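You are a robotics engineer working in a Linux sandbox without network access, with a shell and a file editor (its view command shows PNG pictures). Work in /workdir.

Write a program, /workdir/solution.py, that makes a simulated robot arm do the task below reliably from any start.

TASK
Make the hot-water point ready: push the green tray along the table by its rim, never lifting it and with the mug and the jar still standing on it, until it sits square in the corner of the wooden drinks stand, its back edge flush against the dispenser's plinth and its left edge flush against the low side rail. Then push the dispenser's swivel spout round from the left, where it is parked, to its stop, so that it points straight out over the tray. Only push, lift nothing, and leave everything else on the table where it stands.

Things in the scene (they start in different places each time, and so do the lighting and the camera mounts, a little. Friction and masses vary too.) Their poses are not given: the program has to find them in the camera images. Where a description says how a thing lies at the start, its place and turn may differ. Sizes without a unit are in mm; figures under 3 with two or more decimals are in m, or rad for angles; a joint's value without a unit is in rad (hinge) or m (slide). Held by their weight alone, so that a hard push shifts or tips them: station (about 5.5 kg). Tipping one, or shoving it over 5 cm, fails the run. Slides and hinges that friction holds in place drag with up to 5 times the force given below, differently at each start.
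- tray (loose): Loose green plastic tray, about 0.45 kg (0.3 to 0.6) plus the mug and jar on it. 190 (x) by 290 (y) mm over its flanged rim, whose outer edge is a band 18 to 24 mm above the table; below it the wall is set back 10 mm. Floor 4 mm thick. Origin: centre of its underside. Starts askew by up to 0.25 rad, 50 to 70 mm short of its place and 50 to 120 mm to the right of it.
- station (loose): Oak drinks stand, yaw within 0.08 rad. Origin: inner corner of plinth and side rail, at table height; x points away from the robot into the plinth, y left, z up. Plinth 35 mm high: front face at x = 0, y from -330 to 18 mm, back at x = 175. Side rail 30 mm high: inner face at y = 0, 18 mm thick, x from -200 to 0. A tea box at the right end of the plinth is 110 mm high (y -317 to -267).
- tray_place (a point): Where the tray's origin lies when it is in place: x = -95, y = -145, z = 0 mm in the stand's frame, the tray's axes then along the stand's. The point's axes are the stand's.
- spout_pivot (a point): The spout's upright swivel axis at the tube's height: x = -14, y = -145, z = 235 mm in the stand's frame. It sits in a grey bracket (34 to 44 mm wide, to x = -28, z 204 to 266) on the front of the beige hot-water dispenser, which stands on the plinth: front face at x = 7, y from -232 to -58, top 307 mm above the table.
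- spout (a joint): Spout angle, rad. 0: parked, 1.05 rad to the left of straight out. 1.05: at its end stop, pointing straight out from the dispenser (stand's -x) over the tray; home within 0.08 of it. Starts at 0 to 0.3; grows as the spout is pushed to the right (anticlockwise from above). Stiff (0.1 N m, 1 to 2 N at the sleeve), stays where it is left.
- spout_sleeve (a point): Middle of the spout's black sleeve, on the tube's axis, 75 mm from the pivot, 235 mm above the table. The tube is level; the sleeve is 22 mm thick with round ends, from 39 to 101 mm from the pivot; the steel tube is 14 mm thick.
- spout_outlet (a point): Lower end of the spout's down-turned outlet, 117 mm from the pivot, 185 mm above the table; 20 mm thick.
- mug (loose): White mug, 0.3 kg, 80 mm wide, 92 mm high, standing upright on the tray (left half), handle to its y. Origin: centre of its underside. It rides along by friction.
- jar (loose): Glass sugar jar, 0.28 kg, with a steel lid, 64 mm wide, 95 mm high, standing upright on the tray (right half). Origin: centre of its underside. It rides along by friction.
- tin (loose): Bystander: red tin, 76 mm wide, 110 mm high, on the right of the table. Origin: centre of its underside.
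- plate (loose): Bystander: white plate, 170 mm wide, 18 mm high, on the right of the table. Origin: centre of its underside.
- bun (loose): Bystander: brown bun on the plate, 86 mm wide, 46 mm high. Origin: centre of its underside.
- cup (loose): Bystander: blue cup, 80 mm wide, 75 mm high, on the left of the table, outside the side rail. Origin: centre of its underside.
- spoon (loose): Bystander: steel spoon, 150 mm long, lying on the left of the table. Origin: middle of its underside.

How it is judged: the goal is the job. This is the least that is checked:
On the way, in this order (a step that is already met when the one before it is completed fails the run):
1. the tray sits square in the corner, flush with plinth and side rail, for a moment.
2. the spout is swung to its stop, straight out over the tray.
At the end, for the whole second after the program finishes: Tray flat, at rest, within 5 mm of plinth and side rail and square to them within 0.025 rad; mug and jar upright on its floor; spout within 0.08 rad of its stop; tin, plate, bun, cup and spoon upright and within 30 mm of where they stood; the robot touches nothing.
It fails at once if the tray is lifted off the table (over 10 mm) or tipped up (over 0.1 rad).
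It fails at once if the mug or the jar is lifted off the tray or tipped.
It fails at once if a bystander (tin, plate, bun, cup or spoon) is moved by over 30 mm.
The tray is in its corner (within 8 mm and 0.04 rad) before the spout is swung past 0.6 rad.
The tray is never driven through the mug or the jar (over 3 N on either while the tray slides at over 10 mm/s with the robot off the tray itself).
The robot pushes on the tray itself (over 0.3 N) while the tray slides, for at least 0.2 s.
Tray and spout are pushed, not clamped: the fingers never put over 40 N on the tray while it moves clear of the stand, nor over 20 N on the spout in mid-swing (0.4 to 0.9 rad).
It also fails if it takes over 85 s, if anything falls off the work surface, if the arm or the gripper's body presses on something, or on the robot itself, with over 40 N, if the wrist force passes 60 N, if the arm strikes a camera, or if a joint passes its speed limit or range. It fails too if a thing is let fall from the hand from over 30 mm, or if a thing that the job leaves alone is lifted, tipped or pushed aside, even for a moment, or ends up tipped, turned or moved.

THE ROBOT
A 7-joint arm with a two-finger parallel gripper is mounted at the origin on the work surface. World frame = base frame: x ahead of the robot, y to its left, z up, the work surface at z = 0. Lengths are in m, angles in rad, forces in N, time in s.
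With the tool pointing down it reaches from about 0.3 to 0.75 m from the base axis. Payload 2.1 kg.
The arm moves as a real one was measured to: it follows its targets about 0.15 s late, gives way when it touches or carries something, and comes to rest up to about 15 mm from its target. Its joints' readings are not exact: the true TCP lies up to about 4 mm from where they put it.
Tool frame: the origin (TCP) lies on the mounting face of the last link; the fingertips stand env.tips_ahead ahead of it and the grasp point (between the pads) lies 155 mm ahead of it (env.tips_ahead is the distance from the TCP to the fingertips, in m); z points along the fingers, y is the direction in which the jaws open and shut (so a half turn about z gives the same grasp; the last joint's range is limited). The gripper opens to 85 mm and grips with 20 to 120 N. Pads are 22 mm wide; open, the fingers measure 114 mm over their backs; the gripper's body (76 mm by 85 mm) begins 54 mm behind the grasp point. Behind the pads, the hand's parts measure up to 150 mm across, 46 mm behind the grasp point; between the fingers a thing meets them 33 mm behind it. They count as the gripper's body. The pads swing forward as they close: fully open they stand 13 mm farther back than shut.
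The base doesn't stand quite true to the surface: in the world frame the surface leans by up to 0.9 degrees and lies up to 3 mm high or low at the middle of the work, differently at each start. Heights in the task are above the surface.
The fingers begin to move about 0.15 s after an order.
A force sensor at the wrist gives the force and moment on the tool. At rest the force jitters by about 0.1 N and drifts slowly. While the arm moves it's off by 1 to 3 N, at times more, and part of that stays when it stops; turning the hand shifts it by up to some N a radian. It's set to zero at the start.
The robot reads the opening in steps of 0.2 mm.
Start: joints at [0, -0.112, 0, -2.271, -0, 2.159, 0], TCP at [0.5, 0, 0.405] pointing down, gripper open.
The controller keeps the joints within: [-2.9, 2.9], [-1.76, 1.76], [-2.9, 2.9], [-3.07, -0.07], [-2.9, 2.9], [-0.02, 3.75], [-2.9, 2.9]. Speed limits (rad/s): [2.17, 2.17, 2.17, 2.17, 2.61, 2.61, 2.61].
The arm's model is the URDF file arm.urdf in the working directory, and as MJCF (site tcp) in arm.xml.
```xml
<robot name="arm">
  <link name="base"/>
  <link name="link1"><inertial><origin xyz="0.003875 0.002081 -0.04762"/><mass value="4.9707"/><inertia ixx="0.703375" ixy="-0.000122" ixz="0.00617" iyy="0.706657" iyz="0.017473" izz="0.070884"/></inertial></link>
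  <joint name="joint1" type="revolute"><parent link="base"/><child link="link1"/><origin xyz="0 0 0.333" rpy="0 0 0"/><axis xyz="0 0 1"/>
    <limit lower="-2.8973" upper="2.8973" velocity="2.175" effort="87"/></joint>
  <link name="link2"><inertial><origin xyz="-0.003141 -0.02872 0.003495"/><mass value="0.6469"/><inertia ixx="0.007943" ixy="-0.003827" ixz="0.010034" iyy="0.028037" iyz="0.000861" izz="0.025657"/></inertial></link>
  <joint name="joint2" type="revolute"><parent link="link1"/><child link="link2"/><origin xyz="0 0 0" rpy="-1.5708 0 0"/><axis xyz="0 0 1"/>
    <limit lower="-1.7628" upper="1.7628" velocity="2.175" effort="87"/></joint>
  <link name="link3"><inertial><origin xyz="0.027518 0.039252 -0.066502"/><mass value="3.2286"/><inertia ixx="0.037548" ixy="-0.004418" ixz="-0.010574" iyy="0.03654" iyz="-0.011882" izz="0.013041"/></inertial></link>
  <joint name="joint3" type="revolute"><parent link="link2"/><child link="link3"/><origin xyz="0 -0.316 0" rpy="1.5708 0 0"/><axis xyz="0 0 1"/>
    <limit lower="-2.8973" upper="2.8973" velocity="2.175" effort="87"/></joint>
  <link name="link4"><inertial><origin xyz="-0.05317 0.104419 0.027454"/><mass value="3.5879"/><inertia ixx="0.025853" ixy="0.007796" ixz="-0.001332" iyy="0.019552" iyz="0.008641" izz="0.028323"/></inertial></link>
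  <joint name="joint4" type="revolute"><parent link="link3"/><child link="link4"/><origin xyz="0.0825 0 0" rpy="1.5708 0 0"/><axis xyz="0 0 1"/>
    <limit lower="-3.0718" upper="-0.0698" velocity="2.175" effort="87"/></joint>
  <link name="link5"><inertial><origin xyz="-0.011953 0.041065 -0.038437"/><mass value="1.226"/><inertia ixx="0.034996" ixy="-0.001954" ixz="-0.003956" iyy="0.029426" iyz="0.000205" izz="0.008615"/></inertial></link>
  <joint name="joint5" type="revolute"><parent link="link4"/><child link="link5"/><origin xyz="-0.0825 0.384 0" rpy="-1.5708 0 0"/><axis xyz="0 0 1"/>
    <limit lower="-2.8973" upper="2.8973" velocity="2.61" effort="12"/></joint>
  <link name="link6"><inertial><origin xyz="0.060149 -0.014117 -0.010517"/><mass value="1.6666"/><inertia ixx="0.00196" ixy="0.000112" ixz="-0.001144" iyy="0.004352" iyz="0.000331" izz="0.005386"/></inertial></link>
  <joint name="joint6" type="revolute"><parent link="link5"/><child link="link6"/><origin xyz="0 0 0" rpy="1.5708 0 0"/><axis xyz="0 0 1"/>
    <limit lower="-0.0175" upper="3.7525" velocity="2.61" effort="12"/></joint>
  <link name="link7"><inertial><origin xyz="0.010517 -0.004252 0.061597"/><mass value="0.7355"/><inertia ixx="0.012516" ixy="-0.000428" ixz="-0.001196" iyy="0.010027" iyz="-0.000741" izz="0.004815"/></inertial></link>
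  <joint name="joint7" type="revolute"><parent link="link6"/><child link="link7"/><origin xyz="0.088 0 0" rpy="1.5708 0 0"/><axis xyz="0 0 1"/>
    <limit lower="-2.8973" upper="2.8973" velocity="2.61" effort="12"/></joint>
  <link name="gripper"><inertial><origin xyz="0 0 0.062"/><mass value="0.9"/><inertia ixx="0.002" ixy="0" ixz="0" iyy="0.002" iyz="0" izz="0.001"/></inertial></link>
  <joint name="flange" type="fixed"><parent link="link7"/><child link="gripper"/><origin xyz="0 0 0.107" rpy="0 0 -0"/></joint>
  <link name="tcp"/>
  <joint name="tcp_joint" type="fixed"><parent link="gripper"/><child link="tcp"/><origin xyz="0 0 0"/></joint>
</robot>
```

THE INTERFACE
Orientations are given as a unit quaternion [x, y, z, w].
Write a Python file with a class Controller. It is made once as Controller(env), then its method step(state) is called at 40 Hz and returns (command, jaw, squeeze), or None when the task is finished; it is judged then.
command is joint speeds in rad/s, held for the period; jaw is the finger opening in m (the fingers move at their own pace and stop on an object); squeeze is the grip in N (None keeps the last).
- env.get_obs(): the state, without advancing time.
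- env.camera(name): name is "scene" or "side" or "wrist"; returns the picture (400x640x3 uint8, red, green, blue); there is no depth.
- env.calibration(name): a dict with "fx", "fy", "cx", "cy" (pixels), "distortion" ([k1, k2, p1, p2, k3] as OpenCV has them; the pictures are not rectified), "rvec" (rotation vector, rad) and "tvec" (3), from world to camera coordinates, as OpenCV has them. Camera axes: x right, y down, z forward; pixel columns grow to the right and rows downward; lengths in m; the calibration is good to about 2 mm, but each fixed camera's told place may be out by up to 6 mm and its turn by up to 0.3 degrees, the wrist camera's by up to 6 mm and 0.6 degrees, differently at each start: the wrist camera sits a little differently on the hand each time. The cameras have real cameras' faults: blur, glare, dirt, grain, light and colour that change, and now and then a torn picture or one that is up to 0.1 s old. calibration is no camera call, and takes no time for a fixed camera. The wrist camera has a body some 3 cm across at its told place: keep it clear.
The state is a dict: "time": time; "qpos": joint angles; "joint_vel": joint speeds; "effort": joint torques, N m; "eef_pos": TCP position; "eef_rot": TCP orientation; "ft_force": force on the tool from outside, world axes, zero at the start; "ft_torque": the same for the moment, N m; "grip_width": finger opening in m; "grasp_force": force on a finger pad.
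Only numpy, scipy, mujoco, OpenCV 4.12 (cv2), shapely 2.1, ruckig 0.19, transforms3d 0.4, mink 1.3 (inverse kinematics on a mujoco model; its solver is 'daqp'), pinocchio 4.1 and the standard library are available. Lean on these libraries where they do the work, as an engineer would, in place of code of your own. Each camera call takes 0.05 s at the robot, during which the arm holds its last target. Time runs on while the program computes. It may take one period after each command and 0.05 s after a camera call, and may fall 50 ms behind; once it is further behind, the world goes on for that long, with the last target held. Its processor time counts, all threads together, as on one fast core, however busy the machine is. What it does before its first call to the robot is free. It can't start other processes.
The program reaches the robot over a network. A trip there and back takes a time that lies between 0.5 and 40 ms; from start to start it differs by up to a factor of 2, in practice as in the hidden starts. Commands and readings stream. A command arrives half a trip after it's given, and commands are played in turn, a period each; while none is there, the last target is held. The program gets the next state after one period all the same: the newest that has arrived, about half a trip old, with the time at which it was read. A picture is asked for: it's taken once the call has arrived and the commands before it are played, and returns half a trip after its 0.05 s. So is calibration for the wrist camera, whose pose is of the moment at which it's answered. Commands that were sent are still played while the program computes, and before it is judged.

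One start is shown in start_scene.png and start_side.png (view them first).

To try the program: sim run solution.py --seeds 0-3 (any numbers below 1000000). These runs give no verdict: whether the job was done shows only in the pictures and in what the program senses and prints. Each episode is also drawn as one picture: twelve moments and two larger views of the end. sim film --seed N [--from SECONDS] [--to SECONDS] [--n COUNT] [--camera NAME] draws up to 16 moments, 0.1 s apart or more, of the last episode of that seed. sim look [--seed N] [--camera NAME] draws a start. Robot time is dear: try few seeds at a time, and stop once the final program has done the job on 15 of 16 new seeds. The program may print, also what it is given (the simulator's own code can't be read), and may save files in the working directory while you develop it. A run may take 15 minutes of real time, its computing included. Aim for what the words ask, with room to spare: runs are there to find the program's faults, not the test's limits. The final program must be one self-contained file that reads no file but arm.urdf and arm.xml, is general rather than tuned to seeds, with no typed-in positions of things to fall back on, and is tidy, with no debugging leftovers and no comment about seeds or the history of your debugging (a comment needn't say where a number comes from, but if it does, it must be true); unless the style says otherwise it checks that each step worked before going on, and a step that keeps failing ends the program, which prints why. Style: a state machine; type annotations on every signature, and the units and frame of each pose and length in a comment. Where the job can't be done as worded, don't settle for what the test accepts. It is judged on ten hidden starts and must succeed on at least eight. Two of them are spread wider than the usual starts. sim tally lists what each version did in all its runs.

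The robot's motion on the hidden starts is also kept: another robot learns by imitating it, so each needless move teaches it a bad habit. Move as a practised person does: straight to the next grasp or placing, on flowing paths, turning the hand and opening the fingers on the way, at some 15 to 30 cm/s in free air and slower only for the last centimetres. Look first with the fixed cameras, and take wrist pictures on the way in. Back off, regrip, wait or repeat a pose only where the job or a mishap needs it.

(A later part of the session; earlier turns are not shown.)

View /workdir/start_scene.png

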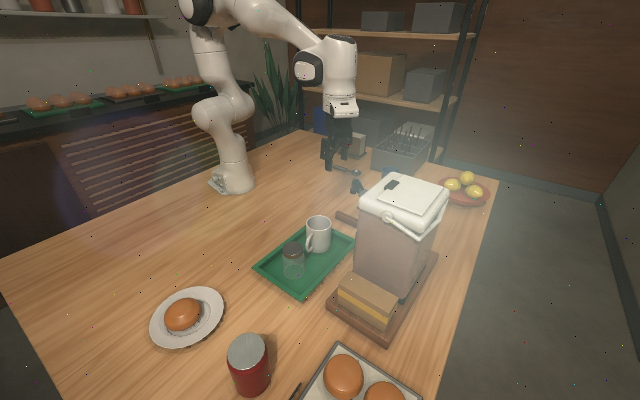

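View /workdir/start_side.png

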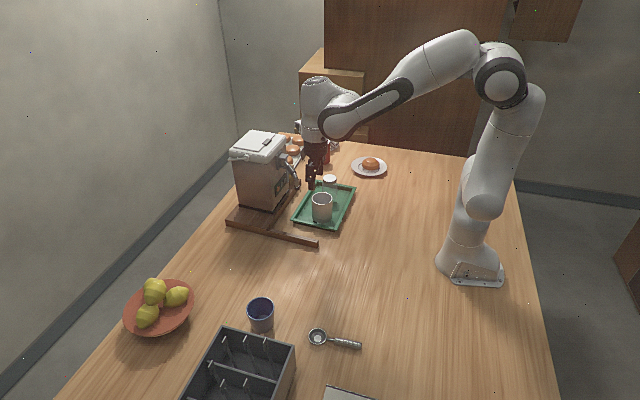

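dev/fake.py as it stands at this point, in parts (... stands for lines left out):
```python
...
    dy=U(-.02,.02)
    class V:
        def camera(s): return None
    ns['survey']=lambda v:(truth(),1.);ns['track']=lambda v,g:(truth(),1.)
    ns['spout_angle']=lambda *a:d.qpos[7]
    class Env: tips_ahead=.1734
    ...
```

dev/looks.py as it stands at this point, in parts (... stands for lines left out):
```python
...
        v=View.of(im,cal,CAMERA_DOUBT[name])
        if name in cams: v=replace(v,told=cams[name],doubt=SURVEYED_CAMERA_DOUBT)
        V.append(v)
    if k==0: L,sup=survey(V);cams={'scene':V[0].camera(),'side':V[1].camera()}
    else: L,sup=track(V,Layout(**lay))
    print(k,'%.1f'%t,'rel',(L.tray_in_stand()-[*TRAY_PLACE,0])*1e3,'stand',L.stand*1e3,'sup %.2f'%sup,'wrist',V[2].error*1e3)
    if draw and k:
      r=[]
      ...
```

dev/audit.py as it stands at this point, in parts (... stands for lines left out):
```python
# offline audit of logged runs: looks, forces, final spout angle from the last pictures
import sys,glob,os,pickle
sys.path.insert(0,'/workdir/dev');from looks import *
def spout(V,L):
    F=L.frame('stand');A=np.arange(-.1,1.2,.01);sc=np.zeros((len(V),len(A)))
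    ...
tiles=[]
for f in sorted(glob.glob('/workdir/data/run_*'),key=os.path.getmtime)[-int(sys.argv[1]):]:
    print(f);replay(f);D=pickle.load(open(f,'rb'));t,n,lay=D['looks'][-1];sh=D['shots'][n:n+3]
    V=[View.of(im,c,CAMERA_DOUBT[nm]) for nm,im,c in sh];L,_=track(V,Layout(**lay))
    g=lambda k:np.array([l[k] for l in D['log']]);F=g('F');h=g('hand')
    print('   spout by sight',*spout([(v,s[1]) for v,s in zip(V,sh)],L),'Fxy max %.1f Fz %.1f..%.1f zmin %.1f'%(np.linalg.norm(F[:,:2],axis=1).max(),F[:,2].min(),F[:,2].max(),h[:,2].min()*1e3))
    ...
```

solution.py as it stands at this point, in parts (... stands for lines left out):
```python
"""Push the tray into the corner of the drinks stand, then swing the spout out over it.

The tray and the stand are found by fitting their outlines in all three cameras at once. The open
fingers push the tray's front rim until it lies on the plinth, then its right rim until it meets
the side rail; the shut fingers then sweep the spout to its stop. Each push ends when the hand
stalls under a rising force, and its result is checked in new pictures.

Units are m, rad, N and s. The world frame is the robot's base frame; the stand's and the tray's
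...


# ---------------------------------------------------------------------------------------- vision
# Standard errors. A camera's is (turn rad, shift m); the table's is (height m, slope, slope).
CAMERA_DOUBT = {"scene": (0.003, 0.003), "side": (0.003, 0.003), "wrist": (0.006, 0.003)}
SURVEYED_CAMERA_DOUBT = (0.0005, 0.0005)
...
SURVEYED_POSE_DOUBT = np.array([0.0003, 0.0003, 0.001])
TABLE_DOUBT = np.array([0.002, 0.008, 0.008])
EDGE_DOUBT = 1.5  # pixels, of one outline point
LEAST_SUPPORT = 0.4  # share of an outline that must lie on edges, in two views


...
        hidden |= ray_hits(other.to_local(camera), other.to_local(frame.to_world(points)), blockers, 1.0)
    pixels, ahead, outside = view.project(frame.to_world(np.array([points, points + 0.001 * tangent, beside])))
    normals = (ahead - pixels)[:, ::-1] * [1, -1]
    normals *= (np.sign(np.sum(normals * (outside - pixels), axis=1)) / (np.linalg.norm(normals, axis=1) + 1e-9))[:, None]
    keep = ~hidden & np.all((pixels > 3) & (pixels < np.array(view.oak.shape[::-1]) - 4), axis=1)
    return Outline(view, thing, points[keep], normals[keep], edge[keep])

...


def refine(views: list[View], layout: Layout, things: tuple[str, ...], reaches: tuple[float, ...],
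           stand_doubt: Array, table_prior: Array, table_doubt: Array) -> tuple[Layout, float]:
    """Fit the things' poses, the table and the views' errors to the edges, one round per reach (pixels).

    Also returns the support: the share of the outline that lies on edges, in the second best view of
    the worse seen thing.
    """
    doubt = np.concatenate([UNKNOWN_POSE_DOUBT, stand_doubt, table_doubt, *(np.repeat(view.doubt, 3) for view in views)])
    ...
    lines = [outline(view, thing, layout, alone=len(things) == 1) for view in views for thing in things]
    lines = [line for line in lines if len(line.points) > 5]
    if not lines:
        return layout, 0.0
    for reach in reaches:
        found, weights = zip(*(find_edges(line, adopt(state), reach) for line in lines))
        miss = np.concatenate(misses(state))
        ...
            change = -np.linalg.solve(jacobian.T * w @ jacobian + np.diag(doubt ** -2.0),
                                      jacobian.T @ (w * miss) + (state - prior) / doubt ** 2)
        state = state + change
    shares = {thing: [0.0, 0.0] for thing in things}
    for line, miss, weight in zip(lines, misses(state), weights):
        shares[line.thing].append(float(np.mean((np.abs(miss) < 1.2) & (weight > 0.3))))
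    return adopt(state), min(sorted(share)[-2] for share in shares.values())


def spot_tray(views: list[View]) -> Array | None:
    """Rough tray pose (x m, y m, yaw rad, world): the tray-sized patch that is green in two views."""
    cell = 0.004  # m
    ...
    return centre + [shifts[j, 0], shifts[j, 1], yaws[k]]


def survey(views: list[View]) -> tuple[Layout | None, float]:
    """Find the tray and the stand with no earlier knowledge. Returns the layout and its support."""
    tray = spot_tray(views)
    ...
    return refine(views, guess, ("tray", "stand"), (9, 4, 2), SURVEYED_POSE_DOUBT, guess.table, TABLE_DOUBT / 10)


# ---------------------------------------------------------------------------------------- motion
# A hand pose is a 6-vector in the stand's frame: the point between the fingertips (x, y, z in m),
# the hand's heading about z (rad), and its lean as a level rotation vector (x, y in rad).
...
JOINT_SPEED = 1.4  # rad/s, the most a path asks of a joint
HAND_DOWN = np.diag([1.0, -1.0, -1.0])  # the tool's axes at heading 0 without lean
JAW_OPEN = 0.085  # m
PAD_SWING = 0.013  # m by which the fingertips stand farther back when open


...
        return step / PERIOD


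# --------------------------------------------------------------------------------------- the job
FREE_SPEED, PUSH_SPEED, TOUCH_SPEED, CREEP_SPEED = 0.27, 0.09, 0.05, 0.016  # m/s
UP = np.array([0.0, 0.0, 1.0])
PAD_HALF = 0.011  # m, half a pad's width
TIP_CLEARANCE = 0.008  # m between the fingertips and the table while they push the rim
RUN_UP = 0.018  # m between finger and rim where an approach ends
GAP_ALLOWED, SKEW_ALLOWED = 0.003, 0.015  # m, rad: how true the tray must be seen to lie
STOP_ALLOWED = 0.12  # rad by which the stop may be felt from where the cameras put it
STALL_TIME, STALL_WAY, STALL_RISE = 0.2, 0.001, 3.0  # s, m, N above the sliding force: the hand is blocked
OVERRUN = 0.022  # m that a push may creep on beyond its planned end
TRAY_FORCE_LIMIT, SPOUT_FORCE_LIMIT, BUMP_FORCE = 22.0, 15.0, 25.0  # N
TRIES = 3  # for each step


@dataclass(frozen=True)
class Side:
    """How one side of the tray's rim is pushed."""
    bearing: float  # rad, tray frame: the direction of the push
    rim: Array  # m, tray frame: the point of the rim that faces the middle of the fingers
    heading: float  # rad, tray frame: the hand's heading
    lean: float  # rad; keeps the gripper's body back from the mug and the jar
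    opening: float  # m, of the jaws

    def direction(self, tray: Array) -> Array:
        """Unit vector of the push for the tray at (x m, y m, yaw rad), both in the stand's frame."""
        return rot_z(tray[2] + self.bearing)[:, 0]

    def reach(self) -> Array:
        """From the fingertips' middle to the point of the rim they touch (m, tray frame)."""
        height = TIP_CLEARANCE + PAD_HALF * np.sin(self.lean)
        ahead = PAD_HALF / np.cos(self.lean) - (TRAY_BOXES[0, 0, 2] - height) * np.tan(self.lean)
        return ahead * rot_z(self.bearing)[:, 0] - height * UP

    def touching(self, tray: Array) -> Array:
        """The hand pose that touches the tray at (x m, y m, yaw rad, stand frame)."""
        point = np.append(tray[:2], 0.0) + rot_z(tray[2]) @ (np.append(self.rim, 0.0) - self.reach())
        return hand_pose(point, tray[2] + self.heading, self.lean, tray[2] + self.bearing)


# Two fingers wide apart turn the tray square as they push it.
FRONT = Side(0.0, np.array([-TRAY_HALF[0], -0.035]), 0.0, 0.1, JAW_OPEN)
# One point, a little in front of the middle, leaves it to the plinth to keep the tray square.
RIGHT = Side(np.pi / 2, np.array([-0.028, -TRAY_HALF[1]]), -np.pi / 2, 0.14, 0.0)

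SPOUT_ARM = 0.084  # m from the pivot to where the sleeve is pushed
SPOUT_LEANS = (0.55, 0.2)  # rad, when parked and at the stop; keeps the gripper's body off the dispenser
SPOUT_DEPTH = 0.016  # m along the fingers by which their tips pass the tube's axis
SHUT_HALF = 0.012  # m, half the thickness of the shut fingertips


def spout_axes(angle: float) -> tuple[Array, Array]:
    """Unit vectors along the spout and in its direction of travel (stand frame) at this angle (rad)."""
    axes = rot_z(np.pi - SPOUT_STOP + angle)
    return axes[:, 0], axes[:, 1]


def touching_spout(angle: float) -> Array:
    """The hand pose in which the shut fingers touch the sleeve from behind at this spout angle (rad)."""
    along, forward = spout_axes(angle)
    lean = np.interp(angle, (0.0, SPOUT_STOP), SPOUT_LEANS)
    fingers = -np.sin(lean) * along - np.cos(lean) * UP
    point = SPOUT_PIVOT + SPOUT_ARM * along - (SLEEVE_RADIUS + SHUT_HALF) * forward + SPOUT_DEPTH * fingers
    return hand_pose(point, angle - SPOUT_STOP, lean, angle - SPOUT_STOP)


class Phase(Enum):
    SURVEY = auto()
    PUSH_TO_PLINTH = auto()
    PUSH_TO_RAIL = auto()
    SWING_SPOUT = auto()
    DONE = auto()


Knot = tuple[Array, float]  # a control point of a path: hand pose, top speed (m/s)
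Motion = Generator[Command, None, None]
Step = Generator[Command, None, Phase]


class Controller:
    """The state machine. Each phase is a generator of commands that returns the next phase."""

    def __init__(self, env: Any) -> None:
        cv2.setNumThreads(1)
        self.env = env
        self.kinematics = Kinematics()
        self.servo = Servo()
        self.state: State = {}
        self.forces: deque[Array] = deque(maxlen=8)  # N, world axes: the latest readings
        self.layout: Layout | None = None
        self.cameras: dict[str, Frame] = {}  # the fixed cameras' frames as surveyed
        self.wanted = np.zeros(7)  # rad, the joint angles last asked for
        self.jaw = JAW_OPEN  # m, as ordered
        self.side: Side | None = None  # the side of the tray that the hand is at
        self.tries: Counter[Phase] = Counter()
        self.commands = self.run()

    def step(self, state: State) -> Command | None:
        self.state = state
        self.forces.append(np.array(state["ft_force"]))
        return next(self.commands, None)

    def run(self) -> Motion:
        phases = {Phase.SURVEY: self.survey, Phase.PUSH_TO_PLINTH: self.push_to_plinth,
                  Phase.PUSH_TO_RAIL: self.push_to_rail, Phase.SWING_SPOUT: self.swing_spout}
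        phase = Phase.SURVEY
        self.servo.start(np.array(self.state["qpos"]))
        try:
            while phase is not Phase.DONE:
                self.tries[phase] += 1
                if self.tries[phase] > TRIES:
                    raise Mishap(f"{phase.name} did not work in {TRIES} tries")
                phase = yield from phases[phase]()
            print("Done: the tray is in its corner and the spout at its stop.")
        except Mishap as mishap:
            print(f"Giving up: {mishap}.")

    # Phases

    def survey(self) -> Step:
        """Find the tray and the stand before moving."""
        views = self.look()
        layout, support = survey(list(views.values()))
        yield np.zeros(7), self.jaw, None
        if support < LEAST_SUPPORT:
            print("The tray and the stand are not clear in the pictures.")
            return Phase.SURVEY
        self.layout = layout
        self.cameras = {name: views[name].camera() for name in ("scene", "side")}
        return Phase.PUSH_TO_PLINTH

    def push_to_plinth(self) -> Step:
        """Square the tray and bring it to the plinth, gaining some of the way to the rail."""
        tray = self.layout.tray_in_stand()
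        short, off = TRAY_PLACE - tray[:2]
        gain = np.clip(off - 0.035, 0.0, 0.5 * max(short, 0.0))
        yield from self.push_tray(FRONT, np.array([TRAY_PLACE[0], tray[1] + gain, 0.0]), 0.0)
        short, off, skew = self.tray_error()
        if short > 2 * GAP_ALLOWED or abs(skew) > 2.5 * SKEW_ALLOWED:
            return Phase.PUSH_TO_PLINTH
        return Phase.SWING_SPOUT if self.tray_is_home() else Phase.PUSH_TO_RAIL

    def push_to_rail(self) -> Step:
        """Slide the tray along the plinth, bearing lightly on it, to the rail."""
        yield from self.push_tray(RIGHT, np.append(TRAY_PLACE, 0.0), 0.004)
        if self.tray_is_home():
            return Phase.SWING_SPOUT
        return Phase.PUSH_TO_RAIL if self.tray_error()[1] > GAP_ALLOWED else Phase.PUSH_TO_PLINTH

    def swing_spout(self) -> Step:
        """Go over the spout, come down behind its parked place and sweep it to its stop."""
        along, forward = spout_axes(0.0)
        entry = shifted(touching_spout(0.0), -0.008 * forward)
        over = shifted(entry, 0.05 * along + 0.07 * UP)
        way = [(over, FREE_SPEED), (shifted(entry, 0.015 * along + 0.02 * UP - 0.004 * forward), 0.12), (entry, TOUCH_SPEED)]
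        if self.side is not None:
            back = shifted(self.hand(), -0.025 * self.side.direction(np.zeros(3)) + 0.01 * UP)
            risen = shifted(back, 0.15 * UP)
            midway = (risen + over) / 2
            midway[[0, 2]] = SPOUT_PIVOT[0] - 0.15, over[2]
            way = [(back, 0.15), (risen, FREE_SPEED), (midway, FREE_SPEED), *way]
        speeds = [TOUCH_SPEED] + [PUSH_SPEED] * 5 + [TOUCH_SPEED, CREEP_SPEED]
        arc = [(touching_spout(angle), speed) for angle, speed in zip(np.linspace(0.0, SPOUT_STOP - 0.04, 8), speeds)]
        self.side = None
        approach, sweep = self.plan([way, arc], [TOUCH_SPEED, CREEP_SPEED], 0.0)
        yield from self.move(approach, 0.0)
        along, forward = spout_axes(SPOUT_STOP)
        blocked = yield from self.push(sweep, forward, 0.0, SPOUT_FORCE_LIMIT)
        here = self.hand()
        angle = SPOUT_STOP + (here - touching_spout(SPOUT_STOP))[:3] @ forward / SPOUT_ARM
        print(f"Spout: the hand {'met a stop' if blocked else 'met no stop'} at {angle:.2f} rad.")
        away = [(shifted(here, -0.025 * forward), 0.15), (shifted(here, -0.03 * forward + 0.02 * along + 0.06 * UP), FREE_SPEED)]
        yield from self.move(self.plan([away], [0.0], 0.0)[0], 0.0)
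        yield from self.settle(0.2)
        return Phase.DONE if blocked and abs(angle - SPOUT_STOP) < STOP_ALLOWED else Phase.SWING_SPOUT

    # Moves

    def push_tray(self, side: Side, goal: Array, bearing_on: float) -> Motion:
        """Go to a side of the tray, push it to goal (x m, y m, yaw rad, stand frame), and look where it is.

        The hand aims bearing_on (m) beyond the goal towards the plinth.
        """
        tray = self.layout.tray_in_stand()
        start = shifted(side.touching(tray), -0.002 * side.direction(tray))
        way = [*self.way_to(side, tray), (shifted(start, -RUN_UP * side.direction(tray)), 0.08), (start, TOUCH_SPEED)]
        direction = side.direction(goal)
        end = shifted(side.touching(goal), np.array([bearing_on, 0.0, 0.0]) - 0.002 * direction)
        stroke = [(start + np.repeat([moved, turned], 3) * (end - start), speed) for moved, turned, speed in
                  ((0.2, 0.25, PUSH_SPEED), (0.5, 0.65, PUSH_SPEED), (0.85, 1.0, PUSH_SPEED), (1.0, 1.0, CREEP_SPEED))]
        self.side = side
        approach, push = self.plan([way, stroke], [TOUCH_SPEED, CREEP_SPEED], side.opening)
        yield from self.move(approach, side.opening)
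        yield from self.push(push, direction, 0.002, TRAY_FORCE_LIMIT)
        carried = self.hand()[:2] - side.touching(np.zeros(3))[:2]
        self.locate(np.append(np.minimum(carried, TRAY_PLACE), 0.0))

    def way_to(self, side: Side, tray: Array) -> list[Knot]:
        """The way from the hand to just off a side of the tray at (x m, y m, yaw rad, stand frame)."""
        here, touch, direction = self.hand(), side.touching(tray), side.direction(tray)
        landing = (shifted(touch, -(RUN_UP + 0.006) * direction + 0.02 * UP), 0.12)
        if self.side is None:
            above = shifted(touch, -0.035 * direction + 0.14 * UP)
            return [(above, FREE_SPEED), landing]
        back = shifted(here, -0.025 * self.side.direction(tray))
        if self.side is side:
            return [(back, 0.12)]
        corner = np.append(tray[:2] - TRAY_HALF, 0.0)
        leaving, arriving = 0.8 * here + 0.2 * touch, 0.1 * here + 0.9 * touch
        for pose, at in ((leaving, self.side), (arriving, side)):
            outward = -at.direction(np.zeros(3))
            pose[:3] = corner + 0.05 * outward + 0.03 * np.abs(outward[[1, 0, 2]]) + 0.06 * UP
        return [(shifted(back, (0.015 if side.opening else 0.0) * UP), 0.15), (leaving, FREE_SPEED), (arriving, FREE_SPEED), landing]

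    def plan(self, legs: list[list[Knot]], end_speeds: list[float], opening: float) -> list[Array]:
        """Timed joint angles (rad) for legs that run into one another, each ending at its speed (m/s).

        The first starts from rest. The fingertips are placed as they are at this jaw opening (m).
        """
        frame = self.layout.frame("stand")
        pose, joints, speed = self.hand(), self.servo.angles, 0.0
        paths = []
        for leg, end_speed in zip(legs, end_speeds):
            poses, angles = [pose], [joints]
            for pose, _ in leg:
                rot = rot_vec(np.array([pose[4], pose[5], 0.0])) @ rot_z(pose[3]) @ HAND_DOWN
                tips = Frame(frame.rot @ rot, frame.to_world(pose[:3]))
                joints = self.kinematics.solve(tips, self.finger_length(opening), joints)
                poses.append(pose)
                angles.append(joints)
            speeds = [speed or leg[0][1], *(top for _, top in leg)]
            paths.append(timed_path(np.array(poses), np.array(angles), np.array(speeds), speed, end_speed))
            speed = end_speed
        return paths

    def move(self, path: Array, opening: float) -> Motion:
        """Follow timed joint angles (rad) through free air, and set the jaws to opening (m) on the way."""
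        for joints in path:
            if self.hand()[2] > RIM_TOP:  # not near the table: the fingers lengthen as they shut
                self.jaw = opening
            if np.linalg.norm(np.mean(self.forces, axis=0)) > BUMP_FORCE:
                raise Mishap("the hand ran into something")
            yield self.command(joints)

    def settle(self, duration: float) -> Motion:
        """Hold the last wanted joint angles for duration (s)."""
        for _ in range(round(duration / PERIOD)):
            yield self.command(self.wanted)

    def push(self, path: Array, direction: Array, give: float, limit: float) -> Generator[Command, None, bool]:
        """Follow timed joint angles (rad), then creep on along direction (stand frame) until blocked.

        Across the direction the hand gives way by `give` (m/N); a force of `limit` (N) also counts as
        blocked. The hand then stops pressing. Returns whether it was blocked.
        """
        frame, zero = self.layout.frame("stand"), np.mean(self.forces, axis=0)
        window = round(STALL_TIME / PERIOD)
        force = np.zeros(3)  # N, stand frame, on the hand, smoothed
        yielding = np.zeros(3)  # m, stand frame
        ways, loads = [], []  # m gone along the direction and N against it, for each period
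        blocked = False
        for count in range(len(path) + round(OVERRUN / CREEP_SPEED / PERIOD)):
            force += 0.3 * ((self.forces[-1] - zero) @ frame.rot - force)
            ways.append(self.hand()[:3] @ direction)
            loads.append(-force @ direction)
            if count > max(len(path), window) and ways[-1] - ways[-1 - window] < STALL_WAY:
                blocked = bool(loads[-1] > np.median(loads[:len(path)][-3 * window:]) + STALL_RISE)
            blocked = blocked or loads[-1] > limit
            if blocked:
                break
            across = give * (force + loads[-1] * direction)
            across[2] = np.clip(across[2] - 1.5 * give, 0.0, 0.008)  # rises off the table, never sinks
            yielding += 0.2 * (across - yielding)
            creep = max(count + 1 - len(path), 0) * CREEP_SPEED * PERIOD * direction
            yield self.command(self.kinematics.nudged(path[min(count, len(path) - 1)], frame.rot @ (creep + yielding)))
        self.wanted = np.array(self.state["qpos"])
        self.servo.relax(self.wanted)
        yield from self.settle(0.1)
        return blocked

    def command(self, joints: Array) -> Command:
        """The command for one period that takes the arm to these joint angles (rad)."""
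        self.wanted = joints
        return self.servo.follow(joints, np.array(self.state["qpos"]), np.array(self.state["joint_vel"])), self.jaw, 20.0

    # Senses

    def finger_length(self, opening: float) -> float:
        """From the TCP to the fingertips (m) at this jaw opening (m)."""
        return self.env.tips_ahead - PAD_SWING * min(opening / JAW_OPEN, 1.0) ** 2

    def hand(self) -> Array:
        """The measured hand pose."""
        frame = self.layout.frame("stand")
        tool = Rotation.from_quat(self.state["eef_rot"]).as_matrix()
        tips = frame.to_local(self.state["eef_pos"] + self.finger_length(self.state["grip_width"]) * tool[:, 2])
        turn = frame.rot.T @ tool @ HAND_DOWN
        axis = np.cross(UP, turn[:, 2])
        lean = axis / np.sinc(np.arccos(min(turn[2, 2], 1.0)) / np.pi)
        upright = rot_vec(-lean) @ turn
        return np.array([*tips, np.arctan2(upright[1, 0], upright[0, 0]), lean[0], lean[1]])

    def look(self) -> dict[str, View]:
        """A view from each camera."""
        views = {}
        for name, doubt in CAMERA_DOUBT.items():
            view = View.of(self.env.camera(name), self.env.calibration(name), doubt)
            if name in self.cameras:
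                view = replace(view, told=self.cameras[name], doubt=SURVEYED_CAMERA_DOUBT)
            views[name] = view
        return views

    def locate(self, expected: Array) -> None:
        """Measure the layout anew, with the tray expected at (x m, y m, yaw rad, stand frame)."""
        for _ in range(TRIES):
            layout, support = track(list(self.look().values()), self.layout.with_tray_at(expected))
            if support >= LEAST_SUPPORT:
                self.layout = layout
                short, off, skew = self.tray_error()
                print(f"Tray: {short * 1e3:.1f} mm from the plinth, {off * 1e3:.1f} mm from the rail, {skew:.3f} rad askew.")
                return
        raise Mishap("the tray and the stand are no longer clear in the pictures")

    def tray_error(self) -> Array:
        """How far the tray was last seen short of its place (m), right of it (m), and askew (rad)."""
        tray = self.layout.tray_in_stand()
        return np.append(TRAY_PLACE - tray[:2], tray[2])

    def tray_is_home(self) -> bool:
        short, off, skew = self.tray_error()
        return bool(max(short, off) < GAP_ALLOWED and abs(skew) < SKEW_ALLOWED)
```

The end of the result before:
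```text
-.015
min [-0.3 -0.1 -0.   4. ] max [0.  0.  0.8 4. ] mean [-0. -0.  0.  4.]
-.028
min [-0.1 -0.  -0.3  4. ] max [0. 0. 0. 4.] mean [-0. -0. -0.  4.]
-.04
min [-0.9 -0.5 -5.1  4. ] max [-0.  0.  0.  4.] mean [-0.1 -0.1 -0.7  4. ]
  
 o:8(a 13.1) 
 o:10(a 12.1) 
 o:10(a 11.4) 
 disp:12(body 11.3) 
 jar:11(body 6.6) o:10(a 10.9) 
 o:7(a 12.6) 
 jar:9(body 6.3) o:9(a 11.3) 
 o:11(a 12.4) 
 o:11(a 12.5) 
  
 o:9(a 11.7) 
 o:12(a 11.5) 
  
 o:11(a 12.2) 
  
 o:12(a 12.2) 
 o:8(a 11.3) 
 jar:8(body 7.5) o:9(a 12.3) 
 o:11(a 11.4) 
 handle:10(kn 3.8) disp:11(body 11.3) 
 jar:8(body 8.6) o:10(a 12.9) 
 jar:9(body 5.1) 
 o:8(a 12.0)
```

```bash
cd /workdir; python - <<'E'
s=open('solution.py').read()
def rep(a,b):
    global s
    assert a in s,a
    s=s.replace(a,b)
rep('''fingers push the tray's front rim until it lies on the plinth, then its right rim until it meets
the side rail; the shut fingers then sweep the spout to its stop. Each push ends when the hand
stalls under a rising force, and its result is checked in new pictures.''','''fingers push the tray's front rim until it lies against the plinth. The shut fingers push its right
rim until it meets the side rail, and then sweep the spout to its stop. Each push ends when the hand
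stalls under a rising force. The tray is then checked in new pictures, the spout by where it stalled.''')
rep("# Standard errors. A camera's is (turn rad, shift m); the table's is (height m, slope, slope).","# Standard errors: of a camera (turn rad, shift m), a pose (m, m, rad) and the table (m, slope, slope).")
rep("LEAST_SUPPORT = 0.4  # share of an outline that must lie on edges, in two views","LEAST_SUPPORT = 0.45  # share of an outline that must lie on edges for a view to confirm it")
rep("table_doubt: Array) -> tuple[Layout, float]:","table_doubt: Array) -> tuple[Layout, int]:")
rep('''    Also returns the support: the share of the outline that lies on edges, in the second best view of
    the worse seen thing.''','''    Also returns the number of views that confirm the worse seen thing.''')
rep("        return layout, 0.0\n","        return layout, 0\n")
a=s.index("    shares = {");b=s.index("def spot_tray")
s=s[:a]+'''    confirmed = dict.fromkeys(things, 0)
    for line, miss, weight in zip(lines, misses(state), weights):
        confirmed[line.thing] += int(np.mean((np.abs(miss) < 1.2) & (weight > 0.3)) >= LEAST_SUPPORT)
    return adopt(state), min(confirmed.values())


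'''+s[b:]
a=s.index("def survey(views");b=s.index("# ---------------------------------------------------------------------------------------- motion")
s=s[:a]+'''def find_layout(views: list[View]) -> Layout | None:
    """Find the tray and the stand with no earlier knowledge; None unless two views confirm each."""
    tray = spot_tray(views)
    if tray is None:
        return None
    level = np.zeros(3)
    priors = (UNKNOWN_POSE_DOUBT, level, TABLE_DOUBT)
    layout, _ = refine(views, Layout(tray, np.zeros(3), level, tray[:2] + 0.05), ("tray",), (12, 5), *priors)
    layout = replace(layout, stand=spot_stand(views, layout))
    layout, confirmed = refine(views, layout, ("tray", "stand"), (5, 3, 2), *priors)
    return layout if confirmed >= 2 else None


def track_layout(views: list[View], guess: Layout) -> Layout | None:
    """Find the tray again near the guess, with the stand as surveyed; None unless a view confirms each."""
    priors = (SURVEYED_POSE_DOUBT, guess.table, TABLE_DOUBT / 10)
    layout, confirmed = refine(views, guess, ("tray", "stand"), (9, 4, 2), *priors)
    return layout if confirmed >= 1 else None


'''+s[b:]
rep('''    normals *= (np.sign(np.sum(normals * (outside - pixels), axis=1)) / (np.linalg.norm(normals, axis=1) + 1e-9))[:, None]
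''','''    normals /= np.linalg.norm(normals, axis=1, keepdims=True) + 1e-9
    normals *= np.sign(np.sum(normals * (outside - pixels), axis=1, keepdims=True))
''')
a=s.index("# --------------------------------------------------------------------------------------- the job");b=s.index("    def finger_length")
s=s[:a]+'''# --------------------------------------------------------------------------------------- the job
FREE_SPEED, NEAR_SPEED, PUSH_SPEED, TOUCH_SPEED, CREEP_SPEED = 0.27, 0.14, 0.09, 0.05, 0.016  # m/s
UP = np.array([0.0, 0.0, 1.0])
SQUARE = np.zeros(3)  # a tray pose with the stand's axes
TRIES = 3  # for each step

PAD_HALF = 0.011  # m, half a pad's width
TIP_CLEARANCE = 0.008  # m between the fingertips and the table while they push the rim
RUN_UP = 0.018  # m of level travel before the fingers meet the rim
BACK_OFF = 0.025  # m that the fingers draw back from what they pushed

SPOUT_ARM = 0.084  # m from the pivot to where the sleeve is pushed
SPOUT_LEANS = (0.55, 0.2)  # rad, when parked and at the stop; keeps the gripper's body off the dispenser
SPOUT_DEPTH = 0.016  # m along the fingers by which their tips pass the tube's axis
SHUT_HALF = 0.012  # m, half the thickness of the shut fingertips

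STALL_TIME, STALL_WAY = 0.2, 0.001  # s, m: a hand that makes less way in this time has stalled
STALL_RISE = 3.0  # N above the sliding force at which a stalled hand is blocked
STALL_ZONE = 0.010  # m before a push's planned end from which a stall counts
OVERRUN = 0.022  # m that a push may creep on beyond its planned end
BUMP_FORCE = 25.0  # N, lasting, in what should be free air

GAP_FINE, SKEW_FINE = 0.004, 0.018  # m, rad: the tray is seen to lie flush and square
GAP_COARSE, SKEW_COARSE = 0.007, 0.04  # m, rad: the pictures agree that it lies against what blocked it
STOP_ALLOWED = 0.12  # rad by which the spout's stop may be felt from where the cameras put it


@dataclass(frozen=True)
class Touch:
    """How the hand bears on a thing it pushes."""
    give: float  # m/N by which it yields across the push
    least: float  # N that it must press with to count as blocked
    most: float  # N at which it stops in any case


TRAY_TOUCH = Touch(0.002, 7.0, 20.0)
SPOUT_TOUCH = Touch(0.0, 4.0, 15.0)


@dataclass(frozen=True)
class Side:
    """How one side of the tray's rim is pushed."""
    bearing: float  # rad, tray frame: the direction of the push
    rim: Array  # m, tray frame: the point of the rim that faces the middle of the fingers
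    heading: float  # rad, tray frame: the hand's heading
    lean: float  # rad; keeps the gripper's body back from the mug and the jar
    opening: float  # m, of the jaws

    def direction(self, tray: Array) -> Array:
        """Unit vector of the push for the tray at (x m, y m, yaw rad), both in the stand's frame."""
        return rot_z(tray[2] + self.bearing)[:, 0]

    def touching(self, tray: Array) -> Array:
        """The hand pose that touches the tray at (x m, y m, yaw rad, stand frame)."""
        height = TIP_CLEARANCE + PAD_HALF * np.sin(self.lean)
        behind = PAD_HALF / np.cos(self.lean) - (TRAY_BOXES[0, 0, 2] - height) * np.tan(self.lean)
        rim = np.append(tray[:2], height) + rot_z(tray[2]) @ np.append(self.rim, 0.0)
        return hand_pose(rim - behind * self.direction(tray), tray[2] + self.heading, self.lean, tray[2] + self.bearing)


# Two fingers wide apart turn the tray square as they push it.
FRONT = Side(0.0, np.array([-TRAY_HALF[0], -0.035]), 0.0, 0.1, JAW_OPEN)
# One point, a little in front of the middle, leaves it to the plinth to keep the tray square.
RIGHT = Side(np.pi / 2, np.array([-0.025, -TRAY_HALF[1]]), -np.pi / 2, 0.14, 0.0)


def spout_axes(angle: float) -> tuple[Array, Array]:
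    """Unit vectors along the spout and in its direction of travel (stand frame) at this angle (rad)."""
    axes = rot_z(np.pi - SPOUT_STOP + angle)
    return axes[:, 0], axes[:, 1]


def touching_spout(angle: float) -> Array:
    """The hand pose in which the shut fingers touch the sleeve from behind at this spout angle (rad)."""
    along, forward = spout_axes(angle)
    lean = np.interp(angle, (0.0, SPOUT_STOP), SPOUT_LEANS)
    fingers = -np.sin(lean) * along - np.cos(lean) * UP
    point = SPOUT_PIVOT + SPOUT_ARM * along - (SLEEVE_RADIUS + SHUT_HALF) * forward + SPOUT_DEPTH * fingers
    return hand_pose(point, angle - SPOUT_STOP, lean, angle - SPOUT_STOP)


class Phase(Enum):
    SURVEY = auto()
    PUSH_TO_PLINTH = auto()
    PUSH_TO_RAIL = auto()
    SWING_SPOUT = auto()
    DONE = auto()


Knot = tuple[Array, float]  # a control point of a path: hand pose, top speed (m/s)
Motion = Generator[Command, None, None]
Push = Generator[Command, None, bool]  # returns whether the hand was blocked
Step = Generator[Command, None, Phase]  # returns the next phase


class Controller:
    """The state machine. Each phase is a generator of commands that returns the next phase."""

    def __init__(self, env: Any) -> None:
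        cv2.setNumThreads(1)
        self.env = env
        self.kinematics = Kinematics()
        self.servo = Servo()
        self.state: State = {}
        self.forces: deque[Array] = deque(maxlen=8)  # N, world axes: the latest readings
        self.layout: Layout | None = None
        self.cameras: dict[str, Frame] = {}  # the fixed cameras' frames as surveyed
        self.wanted = np.zeros(7)  # rad, the joint angles last asked for
        self.jaw = JAW_OPEN  # m, as ordered
        self.side: Side | None = None  # the side of the tray that the hand is at
        self.tries: Counter[Phase] = Counter()
        self.commands = self.run()

    def step(self, state: State) -> Command | None:
        self.state = state
        self.forces.append(np.array(state["ft_force"]))
        return next(self.commands, None)

    def run(self) -> Motion:
        phases = {Phase.SURVEY: self.survey, Phase.PUSH_TO_PLINTH: self.push_to_plinth,
                  Phase.PUSH_TO_RAIL: self.push_to_rail, Phase.SWING_SPOUT: self.swing_spout}
        phase = Phase.SURVEY
        self.servo.start(np.array(self.state["qpos"]))
        try:
            while phase is not Phase.DONE:
                self.tries[phase] += 1
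                if self.tries[phase] > TRIES:
                    raise Mishap(f"{phase.name} did not work in {TRIES} tries")
                phase = yield from phases[phase]()
            print("Done: the tray is in its corner and the spout at its stop.")
        except Mishap as mishap:
            print(f"Giving up: {mishap}.")

    # Phases

    def survey(self) -> Step:
        """Find the tray and the stand before moving."""
        views = self.look()
        self.layout = find_layout(list(views.values()))
        yield np.zeros(7), self.jaw, None
        if self.layout is None:
            print("The tray and the stand are not clear in the pictures.")
            return Phase.SURVEY
        self.cameras = {name: views[name].camera() for name in ("scene", "side")}
        return Phase.PUSH_TO_PLINTH

    def push_to_plinth(self) -> Step:
        """Square the tray and bring it to the plinth, gaining some of the way to the rail."""
        short, off, _ = self.tray_error()
        gain = np.clip(off - 0.035, 0.0, 0.5 * max(short, 0.0))  # m; more would slip or catch the rail's end
        blocked = yield from self.push_tray(FRONT, np.append(TRAY_PLACE - [0.0, off - gain], 0.0))
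        short, off, skew = self.tray_error()
        if not blocked or short > GAP_COARSE or abs(skew) > SKEW_COARSE:
            return Phase.PUSH_TO_PLINTH
        at_rail = self.tries[Phase.PUSH_TO_RAIL] > 0 and off < GAP_FINE and abs(skew) < SKEW_FINE
        return Phase.SWING_SPOUT if at_rail else Phase.PUSH_TO_RAIL

    def push_to_rail(self) -> Step:
        """Slide the tray along the plinth to the rail, aiming a little into the plinth to keep it there."""
        blocked = yield from self.push_tray(RIGHT, np.append(TRAY_PLACE + [0.004, 0.0], 0.0))
        short, off, skew = self.tray_error()
        if not blocked or off > GAP_COARSE:
            return Phase.PUSH_TO_RAIL
        return Phase.SWING_SPOUT if short < GAP_FINE and abs(skew) < SKEW_FINE else Phase.PUSH_TO_PLINTH

    def swing_spout(self) -> Step:
        """Come down behind the spout's parked place, sweep it to its stop and draw back."""
        speeds = [TOUCH_SPEED] + [PUSH_SPEED] * 5 + [TOUCH_SPEED, CREEP_SPEED]
        angles = np.linspace(0.0, SPOUT_STOP - 0.04, len(speeds))
        arc = [(touching_spout(angle), speed) for angle, speed in zip(angles, speeds)]
        approach, sweep = self.plan([self.way_to_spout(), arc], [TOUCH_SPEED, CREEP_SPEED], 0.0)
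        self.side = None
        yield from self.move(approach, 0.0)
        stop, (along, forward) = touching_spout(SPOUT_STOP), spout_axes(SPOUT_STOP)
        blocked = yield from self.push(sweep, stop, forward, SPOUT_TOUCH)
        angle = SPOUT_STOP + (self.hand() - stop)[:3] @ forward / SPOUT_ARM
        print(f"Spout: the hand met {'a' if blocked else 'no'} stop at {angle:.2f} rad.")
        back = shifted(self.hand(), -BACK_OFF * forward)
        away = [(back, NEAR_SPEED), (shifted(back, 0.02 * along + 0.06 * UP), FREE_SPEED)]
        yield from self.move(self.plan([away], [0.0], 0.0)[0], 0.0)
        yield from self.settle(0.2)
        return Phase.DONE if blocked and abs(angle - SPOUT_STOP) < STOP_ALLOWED else Phase.SWING_SPOUT

    # Paths

    def way_to_tray(self, side: Side, tray: Array) -> list[Knot]:
        """The way from the hand to just off a side of the tray at (x m, y m, yaw rad, stand frame)."""
        here, touch, direction = self.hand(), side.touching(tray), side.direction(tray)
        landing = (shifted(touch, -(RUN_UP + 0.006) * direction + 0.02 * UP), NEAR_SPEED)
        run_up = [(shifted(touch, -(RUN_UP + 0.002) * direction), PUSH_SPEED),
                  (shifted(touch, -0.002 * direction), TOUCH_SPEED)]
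        if self.side is None:  # set off level, away from the spout, and come down clear of the mug and the jar
            above = shifted(touch, -0.035 * direction + 0.13 * UP)
            level = 0.65 * here + 0.35 * above
            level[2] = here[2]
            return [(level, FREE_SPEED), (above, FREE_SPEED), landing, *run_up]
        if self.side is side:
            return run_up[1:]
        back = shifted(here, -BACK_OFF * self.side.direction(tray) + (PAD_SWING if side.opening else 0.0) * UP)
        corner = np.append(tray[:2] - TRAY_HALF, 0.0)
        leaving, arriving = 0.8 * here + 0.2 * touch, 0.1 * here + 0.9 * touch
        for pose, at in ((leaving, self.side), (arriving, side)):  # over the front right corner, turning
            inward = at.direction(SQUARE)
            pose[:3] = corner - 0.05 * inward + 0.03 * inward[[1, 0, 2]] + 0.06 * UP
        return [(back, NEAR_SPEED), (leaving, FREE_SPEED), (arriving, FREE_SPEED), landing, *run_up]

    def way_to_spout(self) -> list[Knot]:
        """The way from the hand, over the spout, to just behind its parked place."""
        along, forward = spout_axes(0.0)
        entry = shifted(touching_spout(0.0), -0.008 * forward)
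        over = shifted(entry, 0.05 * along + 0.07 * UP)
        down = [(over, FREE_SPEED), (shifted(entry, 0.015 * along - 0.004 * forward + 0.02 * UP), NEAR_SPEED),
                (entry, TOUCH_SPEED)]
        if self.side is None:
            return down
        back = shifted(self.hand(), -BACK_OFF * self.side.direction(SQUARE) + 0.015 * UP)
        risen = shifted(back, 0.15 * UP)
        midway = (risen + over) / 2
        midway[[0, 2]] = SPOUT_PIVOT[0] - 0.15, over[2]
        return [(back, NEAR_SPEED), (risen, FREE_SPEED), (midway, FREE_SPEED), *down]

    def plan(self, legs: list[list[Knot]], end_speeds: list[float], opening: float) -> list[Array]:
        """Timed joint angles (rad) for legs that run into one another, each ending at its speed (m/s).

        The first starts from rest. The fingertips are placed as they are at this jaw opening (m).
        """
        frame = self.layout.frame("stand")
        pose, joints, speed = self.hand(), self.servo.angles, 0.0
        paths = []
        for leg, end_speed in zip(legs, end_speeds):
            poses, angles = [pose], [joints]
            for pose, _ in leg:
                rot = rot_vec(np.array([pose[4], pose[5], 0.0])) @ rot_z(pose[3]) @ HAND_DOWN
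                tips = Frame(frame.rot @ rot, frame.to_world(pose[:3]))
                joints = self.kinematics.solve(tips, self.finger_length(opening), joints)
                poses.append(pose)
                angles.append(joints)
            speeds = [speed or leg[0][1], *(top for _, top in leg)]
            paths.append(timed_path(np.array(poses), np.array(angles), np.array(speeds), speed, end_speed))
            speed = end_speed
        return paths

    # Moves

    def push_tray(self, side: Side, goal: Array) -> Push:
        """Go to a side of the tray, push it to goal (x m, y m, yaw rad, stand frame), and look where it is."""
        way = self.way_to_tray(side, self.layout.tray_in_stand())
        target, direction = side.touching(goal), side.direction(goal)
        start, end = way[-1][0], shifted(target, -0.002 * direction)
        shares = ((0.2, 0.25, PUSH_SPEED), (0.5, 0.65, PUSH_SPEED), (0.85, 1.0, PUSH_SPEED), (1.0, 1.0, CREEP_SPEED))
        stroke = [(start + np.repeat([moved, turned], 3) * (end - start), speed) for moved, turned, speed in shares]
        approach, path = self.plan([way, stroke], [TOUCH_SPEED, CREEP_SPEED], side.opening)
        self.side = side
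        yield from self.move(approach, side.opening)
        blocked = yield from self.push(path, target, direction, TRAY_TOUCH)
        carried = goal[:2] + (self.hand() - target)[:2]
        self.locate(np.append(np.minimum(carried, TRAY_PLACE), 0.0))
        return blocked

    def move(self, path: Array, opening: float) -> Motion:
        """Follow timed joint angles (rad) through free air, and set the jaws to opening (m) on the way."""
        for joints in path:
            if np.linalg.norm(np.mean(self.forces, axis=0)) > BUMP_FORCE:
                raise Mishap("the hand ran into something")
            if self.hand()[2] > RIM_TOP:  # not near the table: the fingers lengthen as they shut
                self.jaw = opening
            yield self.command(joints)

    def push(self, path: Array, target: Array, direction: Array, touch: Touch) -> Push:
        """Follow timed joint angles (rad), then creep on along direction (stand frame) until blocked.

        The block is expected at the hand pose `target`. At the end the hand stops pressing.
        """
        frame, zero = self.layout.frame("stand"), np.mean(self.forces, axis=0)
        window = round(STALL_TIME / PERIOD)
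        force = np.zeros(3)  # N, stand frame, on the hand, smoothed
        yielding = np.zeros(3)  # m, stand frame
        ways, loads = [], []  # for each period: m past the target, N against the direction
        blocked = False
        for count in range(len(path) + round(OVERRUN / CREEP_SPEED / PERIOD)):
            force += 0.3 * ((self.forces[-1] - zero) @ frame.rot - force)
            ways.append((self.hand() - target)[:3] @ direction)
            loads.append(-force @ direction)
            needed = touch.most
            if count > window and ways[-1] > -STALL_ZONE and ways[-1] - ways[-1 - window] < STALL_WAY:
                sliding = np.median(loads[-4 * window:-window])
                needed = np.clip(sliding + STALL_RISE, touch.least, touch.most)
            blocked = bool(loads[-1] > needed)
            if blocked:
                break
            across = touch.give * (force + loads[-1] * direction)
            across[2] = np.clip(across[2] - 1.5 * touch.give, 0.0, 0.008)  # rises off the table, never sinks
            yielding += 0.2 * (across - yielding)
            creep = max(count + 1 - len(path), 0) * CREEP_SPEED * PERIOD * direction
            yield self.command(self.kinematics.nudged(path[min(count, len(path) - 1)], frame.rot @ (creep + yielding)))
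        self.wanted = np.array(self.state["qpos"])
        self.servo.relax(self.wanted)
        yield from self.settle(0.1)
        return blocked

    def settle(self, duration: float) -> Motion:
        """Hold the last wanted joint angles for duration (s)."""
        for _ in range(round(duration / PERIOD)):
            yield self.command(self.wanted)

    def command(self, joints: Array) -> Command:
        """The command for one period that takes the arm to these joint angles (rad)."""
        self.wanted = joints
        speeds = self.servo.follow(joints, np.array(self.state["qpos"]), np.array(self.state["joint_vel"]))
        return speeds, self.jaw, SQUEEZE

    # Senses

'''+s[b:]
rep("PAD_SWING = 0.013","SQUEEZE = 20.0  # N, the least the gripper has\nPAD_SWING = 0.013")
a=s.index("    def locate(")
s=s[:a]+'''    def locate(self, expected: Array) -> None:
        """Measure the layout anew, with the tray expected at (x m, y m, yaw rad, stand frame)."""
        guess = self.layout.with_tray_at(expected)
        for _ in range(TRIES):
            views = list(self.look().values())
            layout = track_layout(views, guess)
            if layout is not None:
                self.layout = layout
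                short, off, skew = self.tray_error()
                print(f"Tray: {short * 1e3:.1f} mm short, {off * 1e3:.1f} mm from the rail, {skew:.3f} rad askew.")
                return
            spotted = spot_tray(views)
            if spotted is not None:
                guess = replace(guess, tray=spotted)
        raise Mishap("the tray and the stand are no longer clear in the pictures")

    def tray_error(self) -> Array:
        """How far the tray was last seen short of its place (m), right of it (m), and askew (rad)."""
        tray = self.layout.tray_in_stand()
        return np.append(TRAY_PLACE - tray[:2], tray[2])
'''
open('solution.py','w').write(s)
s=open('dev/fake.py').read()
rep("ns['survey']=lambda v:(truth(),1.);ns['track']=lambda v,g:(truth(),1.)","ns['find_layout']=lambda v:truth();ns['track_layout']=lambda v,g:truth()")
open('dev/fake.py','w').write(s)
s=open('dev/looks.py').read()
rep("L,sup=survey(V)","L=find_layout(V);sup=0");rep("L,sup=track(V,Layout(**lay))","L=track_layout(V,Layout(**lay))");rep(",'sup %.2f'%sup,'wrist',V[2].error*1e3","")
open('dev/looks.py','w').write(s)
s=open('dev/audit.py').read()
rep("L,_=track(","L=track_layout(")
open('dev/audit.py','w').write(s)
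E
awk 'length>120' solution.py; python dev/fake.py 0-31 | sed 's/travel.*//'
echo forced retries; cat > /tmp/retry.py <<'E'
import sys;sys.path.insert(0,'/workdir/dev');import fake,numpy as np
C=fake.ns['_Base'];te=C.tray_error;sw=fake.ns['STOP_ALLOWED']
def te2(s):
    e=te(s);P=fake.ns['Phase']
    if s.tries[P.PUSH_TO_RAIL]==1 and s.tries[P.PUSH_TO_PLINTH]==1 and s.side is fake.ns['RIGHT']: e[1]+=.02
    if s.tries[P.PUSH_TO_RAIL]==2 and s.tries[P.PUSH_TO_PLINTH]==1 and s.side is fake.ns['RIGHT']: e[0]+=.005
    return e
C.tray_error=te2;fake.ns['STOP_ALLOWED']=-1
for i in range(4): print(fake.run(i))
E
python /tmp/retry.py
```

```text
    doubt = np.concatenate([UNKNOWN_POSE_DOUBT, stand_doubt, table_doubt, *(np.repeat(view.doubt, 3) for view in views)])
0 t=16.7 tries=[1, 2, 1, 1] tray [-0. -0. -0.] spout 1.050 F 17 q3 0.32 q5 0.57 q4 2.59| o:12(a 13.8) 
1 t=14.8 tries=[1, 1, 1, 1] tray [-0. -0. -0.] spout 1.050 F 14 q3 0.34 q5 0.52 q4 2.95| o:8(a 13.2) 
2 t=15.3 tries=[1, 1, 1, 1] tray [-0. -0. -0.] spout 1.050 F 11 q3 0.18 q5 0.69 q4 2.64| o:10(a 12.2) 
3 t=14.6 tries=[1, 1, 1, 1] tray [0. 0. 0.] spout 1.050 F 14 q3 0.22 q5 0.72 q4 2.86| o:10(a 11.3) 
4 t=14.4 tries=[1, 1, 1, 1] tray [-0.  0. -0.] spout 1.050 F 15 q3 0.44 q5 0.49 q4 2.47| disp:11(body 11.4) 
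5 t=13.8 tries=[1, 1, 1, 1] tray [-0.  0. -0.] spout 1.050 F 9 q3 0.41 q5 0.47 q4 2.71| jar:11(body 7.1) o:10(a 11.0) 
6 t=15.6 tries=[1, 1, 1, 1] tray [-0.  0. -0.] spout 1.050 F 10 q3 0.29 q5 0.60 q4 2.64| o:7(a 12.5) 
7 t=14.4 tries=[1, 1, 1, 1] tray [-0. -0.  0.] spout 1.050 F 11 q3 0.39 q5 0.50 q4 2.67| jar:9(body 6.4) o:9(a 11.5) 
8 t=15.2 tries=[1, 1, 1, 1] tray [-0.  0. -0.] spout 1.050 F 10 q3 0.30 q5 0.55 q4 2.96| o:11(a 12.4) 
9 t=15.4 tries=[1, 1, 1, 1] tray [-0.2 -0.  -0.2] spout 1.050 F 12 q3 0.40 q5 0.53 q4 2.46| o:11(a 12.4) 
10 t=14.7 tries=[1, 1, 1, 1] tray [-0. -0. -0.] spout 1.050 F 13 q3 0.43 q5 0.52 q4 2.48|  
11 t=14.7 tries=[1, 1, 1, 1] tray [-0.  0.  0.] spout 1.050 F 15 q3 0.24 q5 0.68 q4 2.81| o:9(a 11.8) 
12 t=14.1 tries=[1, 1, 1, 1] tray [-0. -0.  0.] spout 1.050 F 13 q3 0.27 q5 0.57 q4 2.96| o:12(a 11.4) 
13 t=13.4 tries=[1, 1, 1, 1] tray [-0. -0. -0.] spout 1.050 F 18 q3 0.43 q5 0.45 q4 2.56|  
14 t=15.0 tries=[1, 1, 1, 1] tray [-0.  0.  0.] spout 1.050 F 13 q3 0.40 q5 0.53 q4 2.57| o:11(a 12.1) 
15 t=14.2 tries=[1, 1, 1, 1] tray [-0.1 -0.  -0.1] spout 1.050 F 13 q3 0.38 q5 0.49 q4 2.76|  
16 t=15.2 tries=[1, 1, 1, 1] tray [-0. -0. -0.] spout 1.050 F 13 q3 0.30 q5 0.57 q4 2.83| o:12(a 12.2) 
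17 t=14.5 tries=[1, 1, 1, 1] tray [-0. -0. -0.] spout 1.050 F 11 q3 0.39 q5 0.55 q4 2.59| o:8(a 11.3) 
18 t=15.2 tries=[1, 1, 1, 1] tray [-0. -0. -0.] spout 1.050 F 12 q3 0.28 q5 0.58 q4 2.81| jar:8(body 7.4) o:9(a 12.2) 
19 t=14.1 tries=[1, 1, 1, 1] tray [-0.  -0.  -0.1] spout 1.050 F 12 q3 0.33 q5 0.53 q4 2.85| o:10(a 11.4) 
20 t=14.3 tries=[1, 1, 1, 1] tray [-0.1 -0.   0. ] spout 1.050 F 13 q3 0.20 q5 0.63 q4 2.94| handle:10(kn 3.8) disp:10(body 11.2) 
21 t=16.2 tries=[1, 2, 1, 1] tray [-0.  0. -0.] spout 1.050 F 14 q3 0.39 q5 0.52 q4 2.51| jar:8(body 8.1) o:10(a 13.2) 
22 t=15.3 tries=[1, 1, 1, 1] tray [-0. -0. -0.] spout 1.050 F 21 q3 0.22 q5 0.65 q4 2.73| jar:9(body 4.7) 
23 t=15.0 tries=[1, 1, 1, 1] tray [-0. -0.  0.] spout 1.050 F 10 q3 0.37 q5 0.51 q4 2.70| o:8(a 12.1) 
24 t=14.7 tries=[1, 1, 1, 1] tray [-0. -0.  0.] spout 1.050 F 14 q3 0.19 q5 0.65 q4 2.76|  
25 t=14.6 tries=[1, 1, 1, 1] tray [-0.  0. -0.] spout 1.050 F 14 q3 0.15 q5 0.72 q4 2.89| o:7(a 11.5) 
26 t=15.4 tries=[1, 1, 1, 1] tray [-0. -0. -0.] spout 1.050 F 12 q3 0.26 q5 0.61 q4 2.75| o:9(a 12.3) 
27 t=15.7 tries=[1, 1, 1, 1] tray [-0. -0. -0.] spout 1.050 F 9 q3 0.35 q5 0.55 q4 2.61| jar:7(body 4.2) o:9(a 12.7) 
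28 t=13.7 tries=[1, 1, 1, 1] tray [-0.  0. -0.] spout 1.050 F 11 q3 0.43 q5 0.45 q4 2.64| o:9(a 10.7) 
29 t=14.5 tries=[1, 1, 1, 1] tray [-0. -0. -0.] spout 1.050 F 11 q3 0.18 q5 0.69 q4 2.99| o:11(a 11.6) 
30 t=15.5 tries=[1, 1, 1, 1] tray [-0. -0. -0.] spout 1.050 F 10 q3 0.27 q5 0.65 q4 2.83| jar:12(body 4.4) 
31 t=15.2 tries=[1, 1, 1, 1] tray [-0. -0. -0.] spout 1.050 F 10 q3 0.42 q5 0.54 q4 2.51| o:10(a 12.3) 
forced retries
0 t=27.1 tries=[1, 2, 1, 4] tray [-0. -0. -0.] spout 1.050 F 17 q3 0.33 q5 0.57 q4 2.59| o:12(a 13.8) travel [ 5.1  4.1  2.5  3.6  3.7  4.  11.3] GAVE UP
1 t=12.5 tries=[1, 1, 4] tray [ 0.   0.1 -0.1] spout 0.008 F 15 q3 0.21 q5 0.17 q4 2.95|  travel [0.8 1.5 0.4 1.6 0.3 1.6 1.5] GAVE UP
2 t=31.2 tries=[1, 2, 2, 4] tray [-0.  0.  0.] spout 1.050 F 16 q3 0.18 q5 0.69 q4 2.67| o:10(a 17.3) travel [ 4.2  4.5  1.7  4.2  4.9  4.9 15. ] GAVE UP
3 t=30.5 tries=[1, 2, 2, 4] tray [ 0.  0. -0.] spout 1.050 F 18 q3 0.22 q5 0.72 q4 2.86| o:10(a 16.4) travel [ 3.8  4.7  2.   4.3  5.3  5.  15. ] GAVE UP
```

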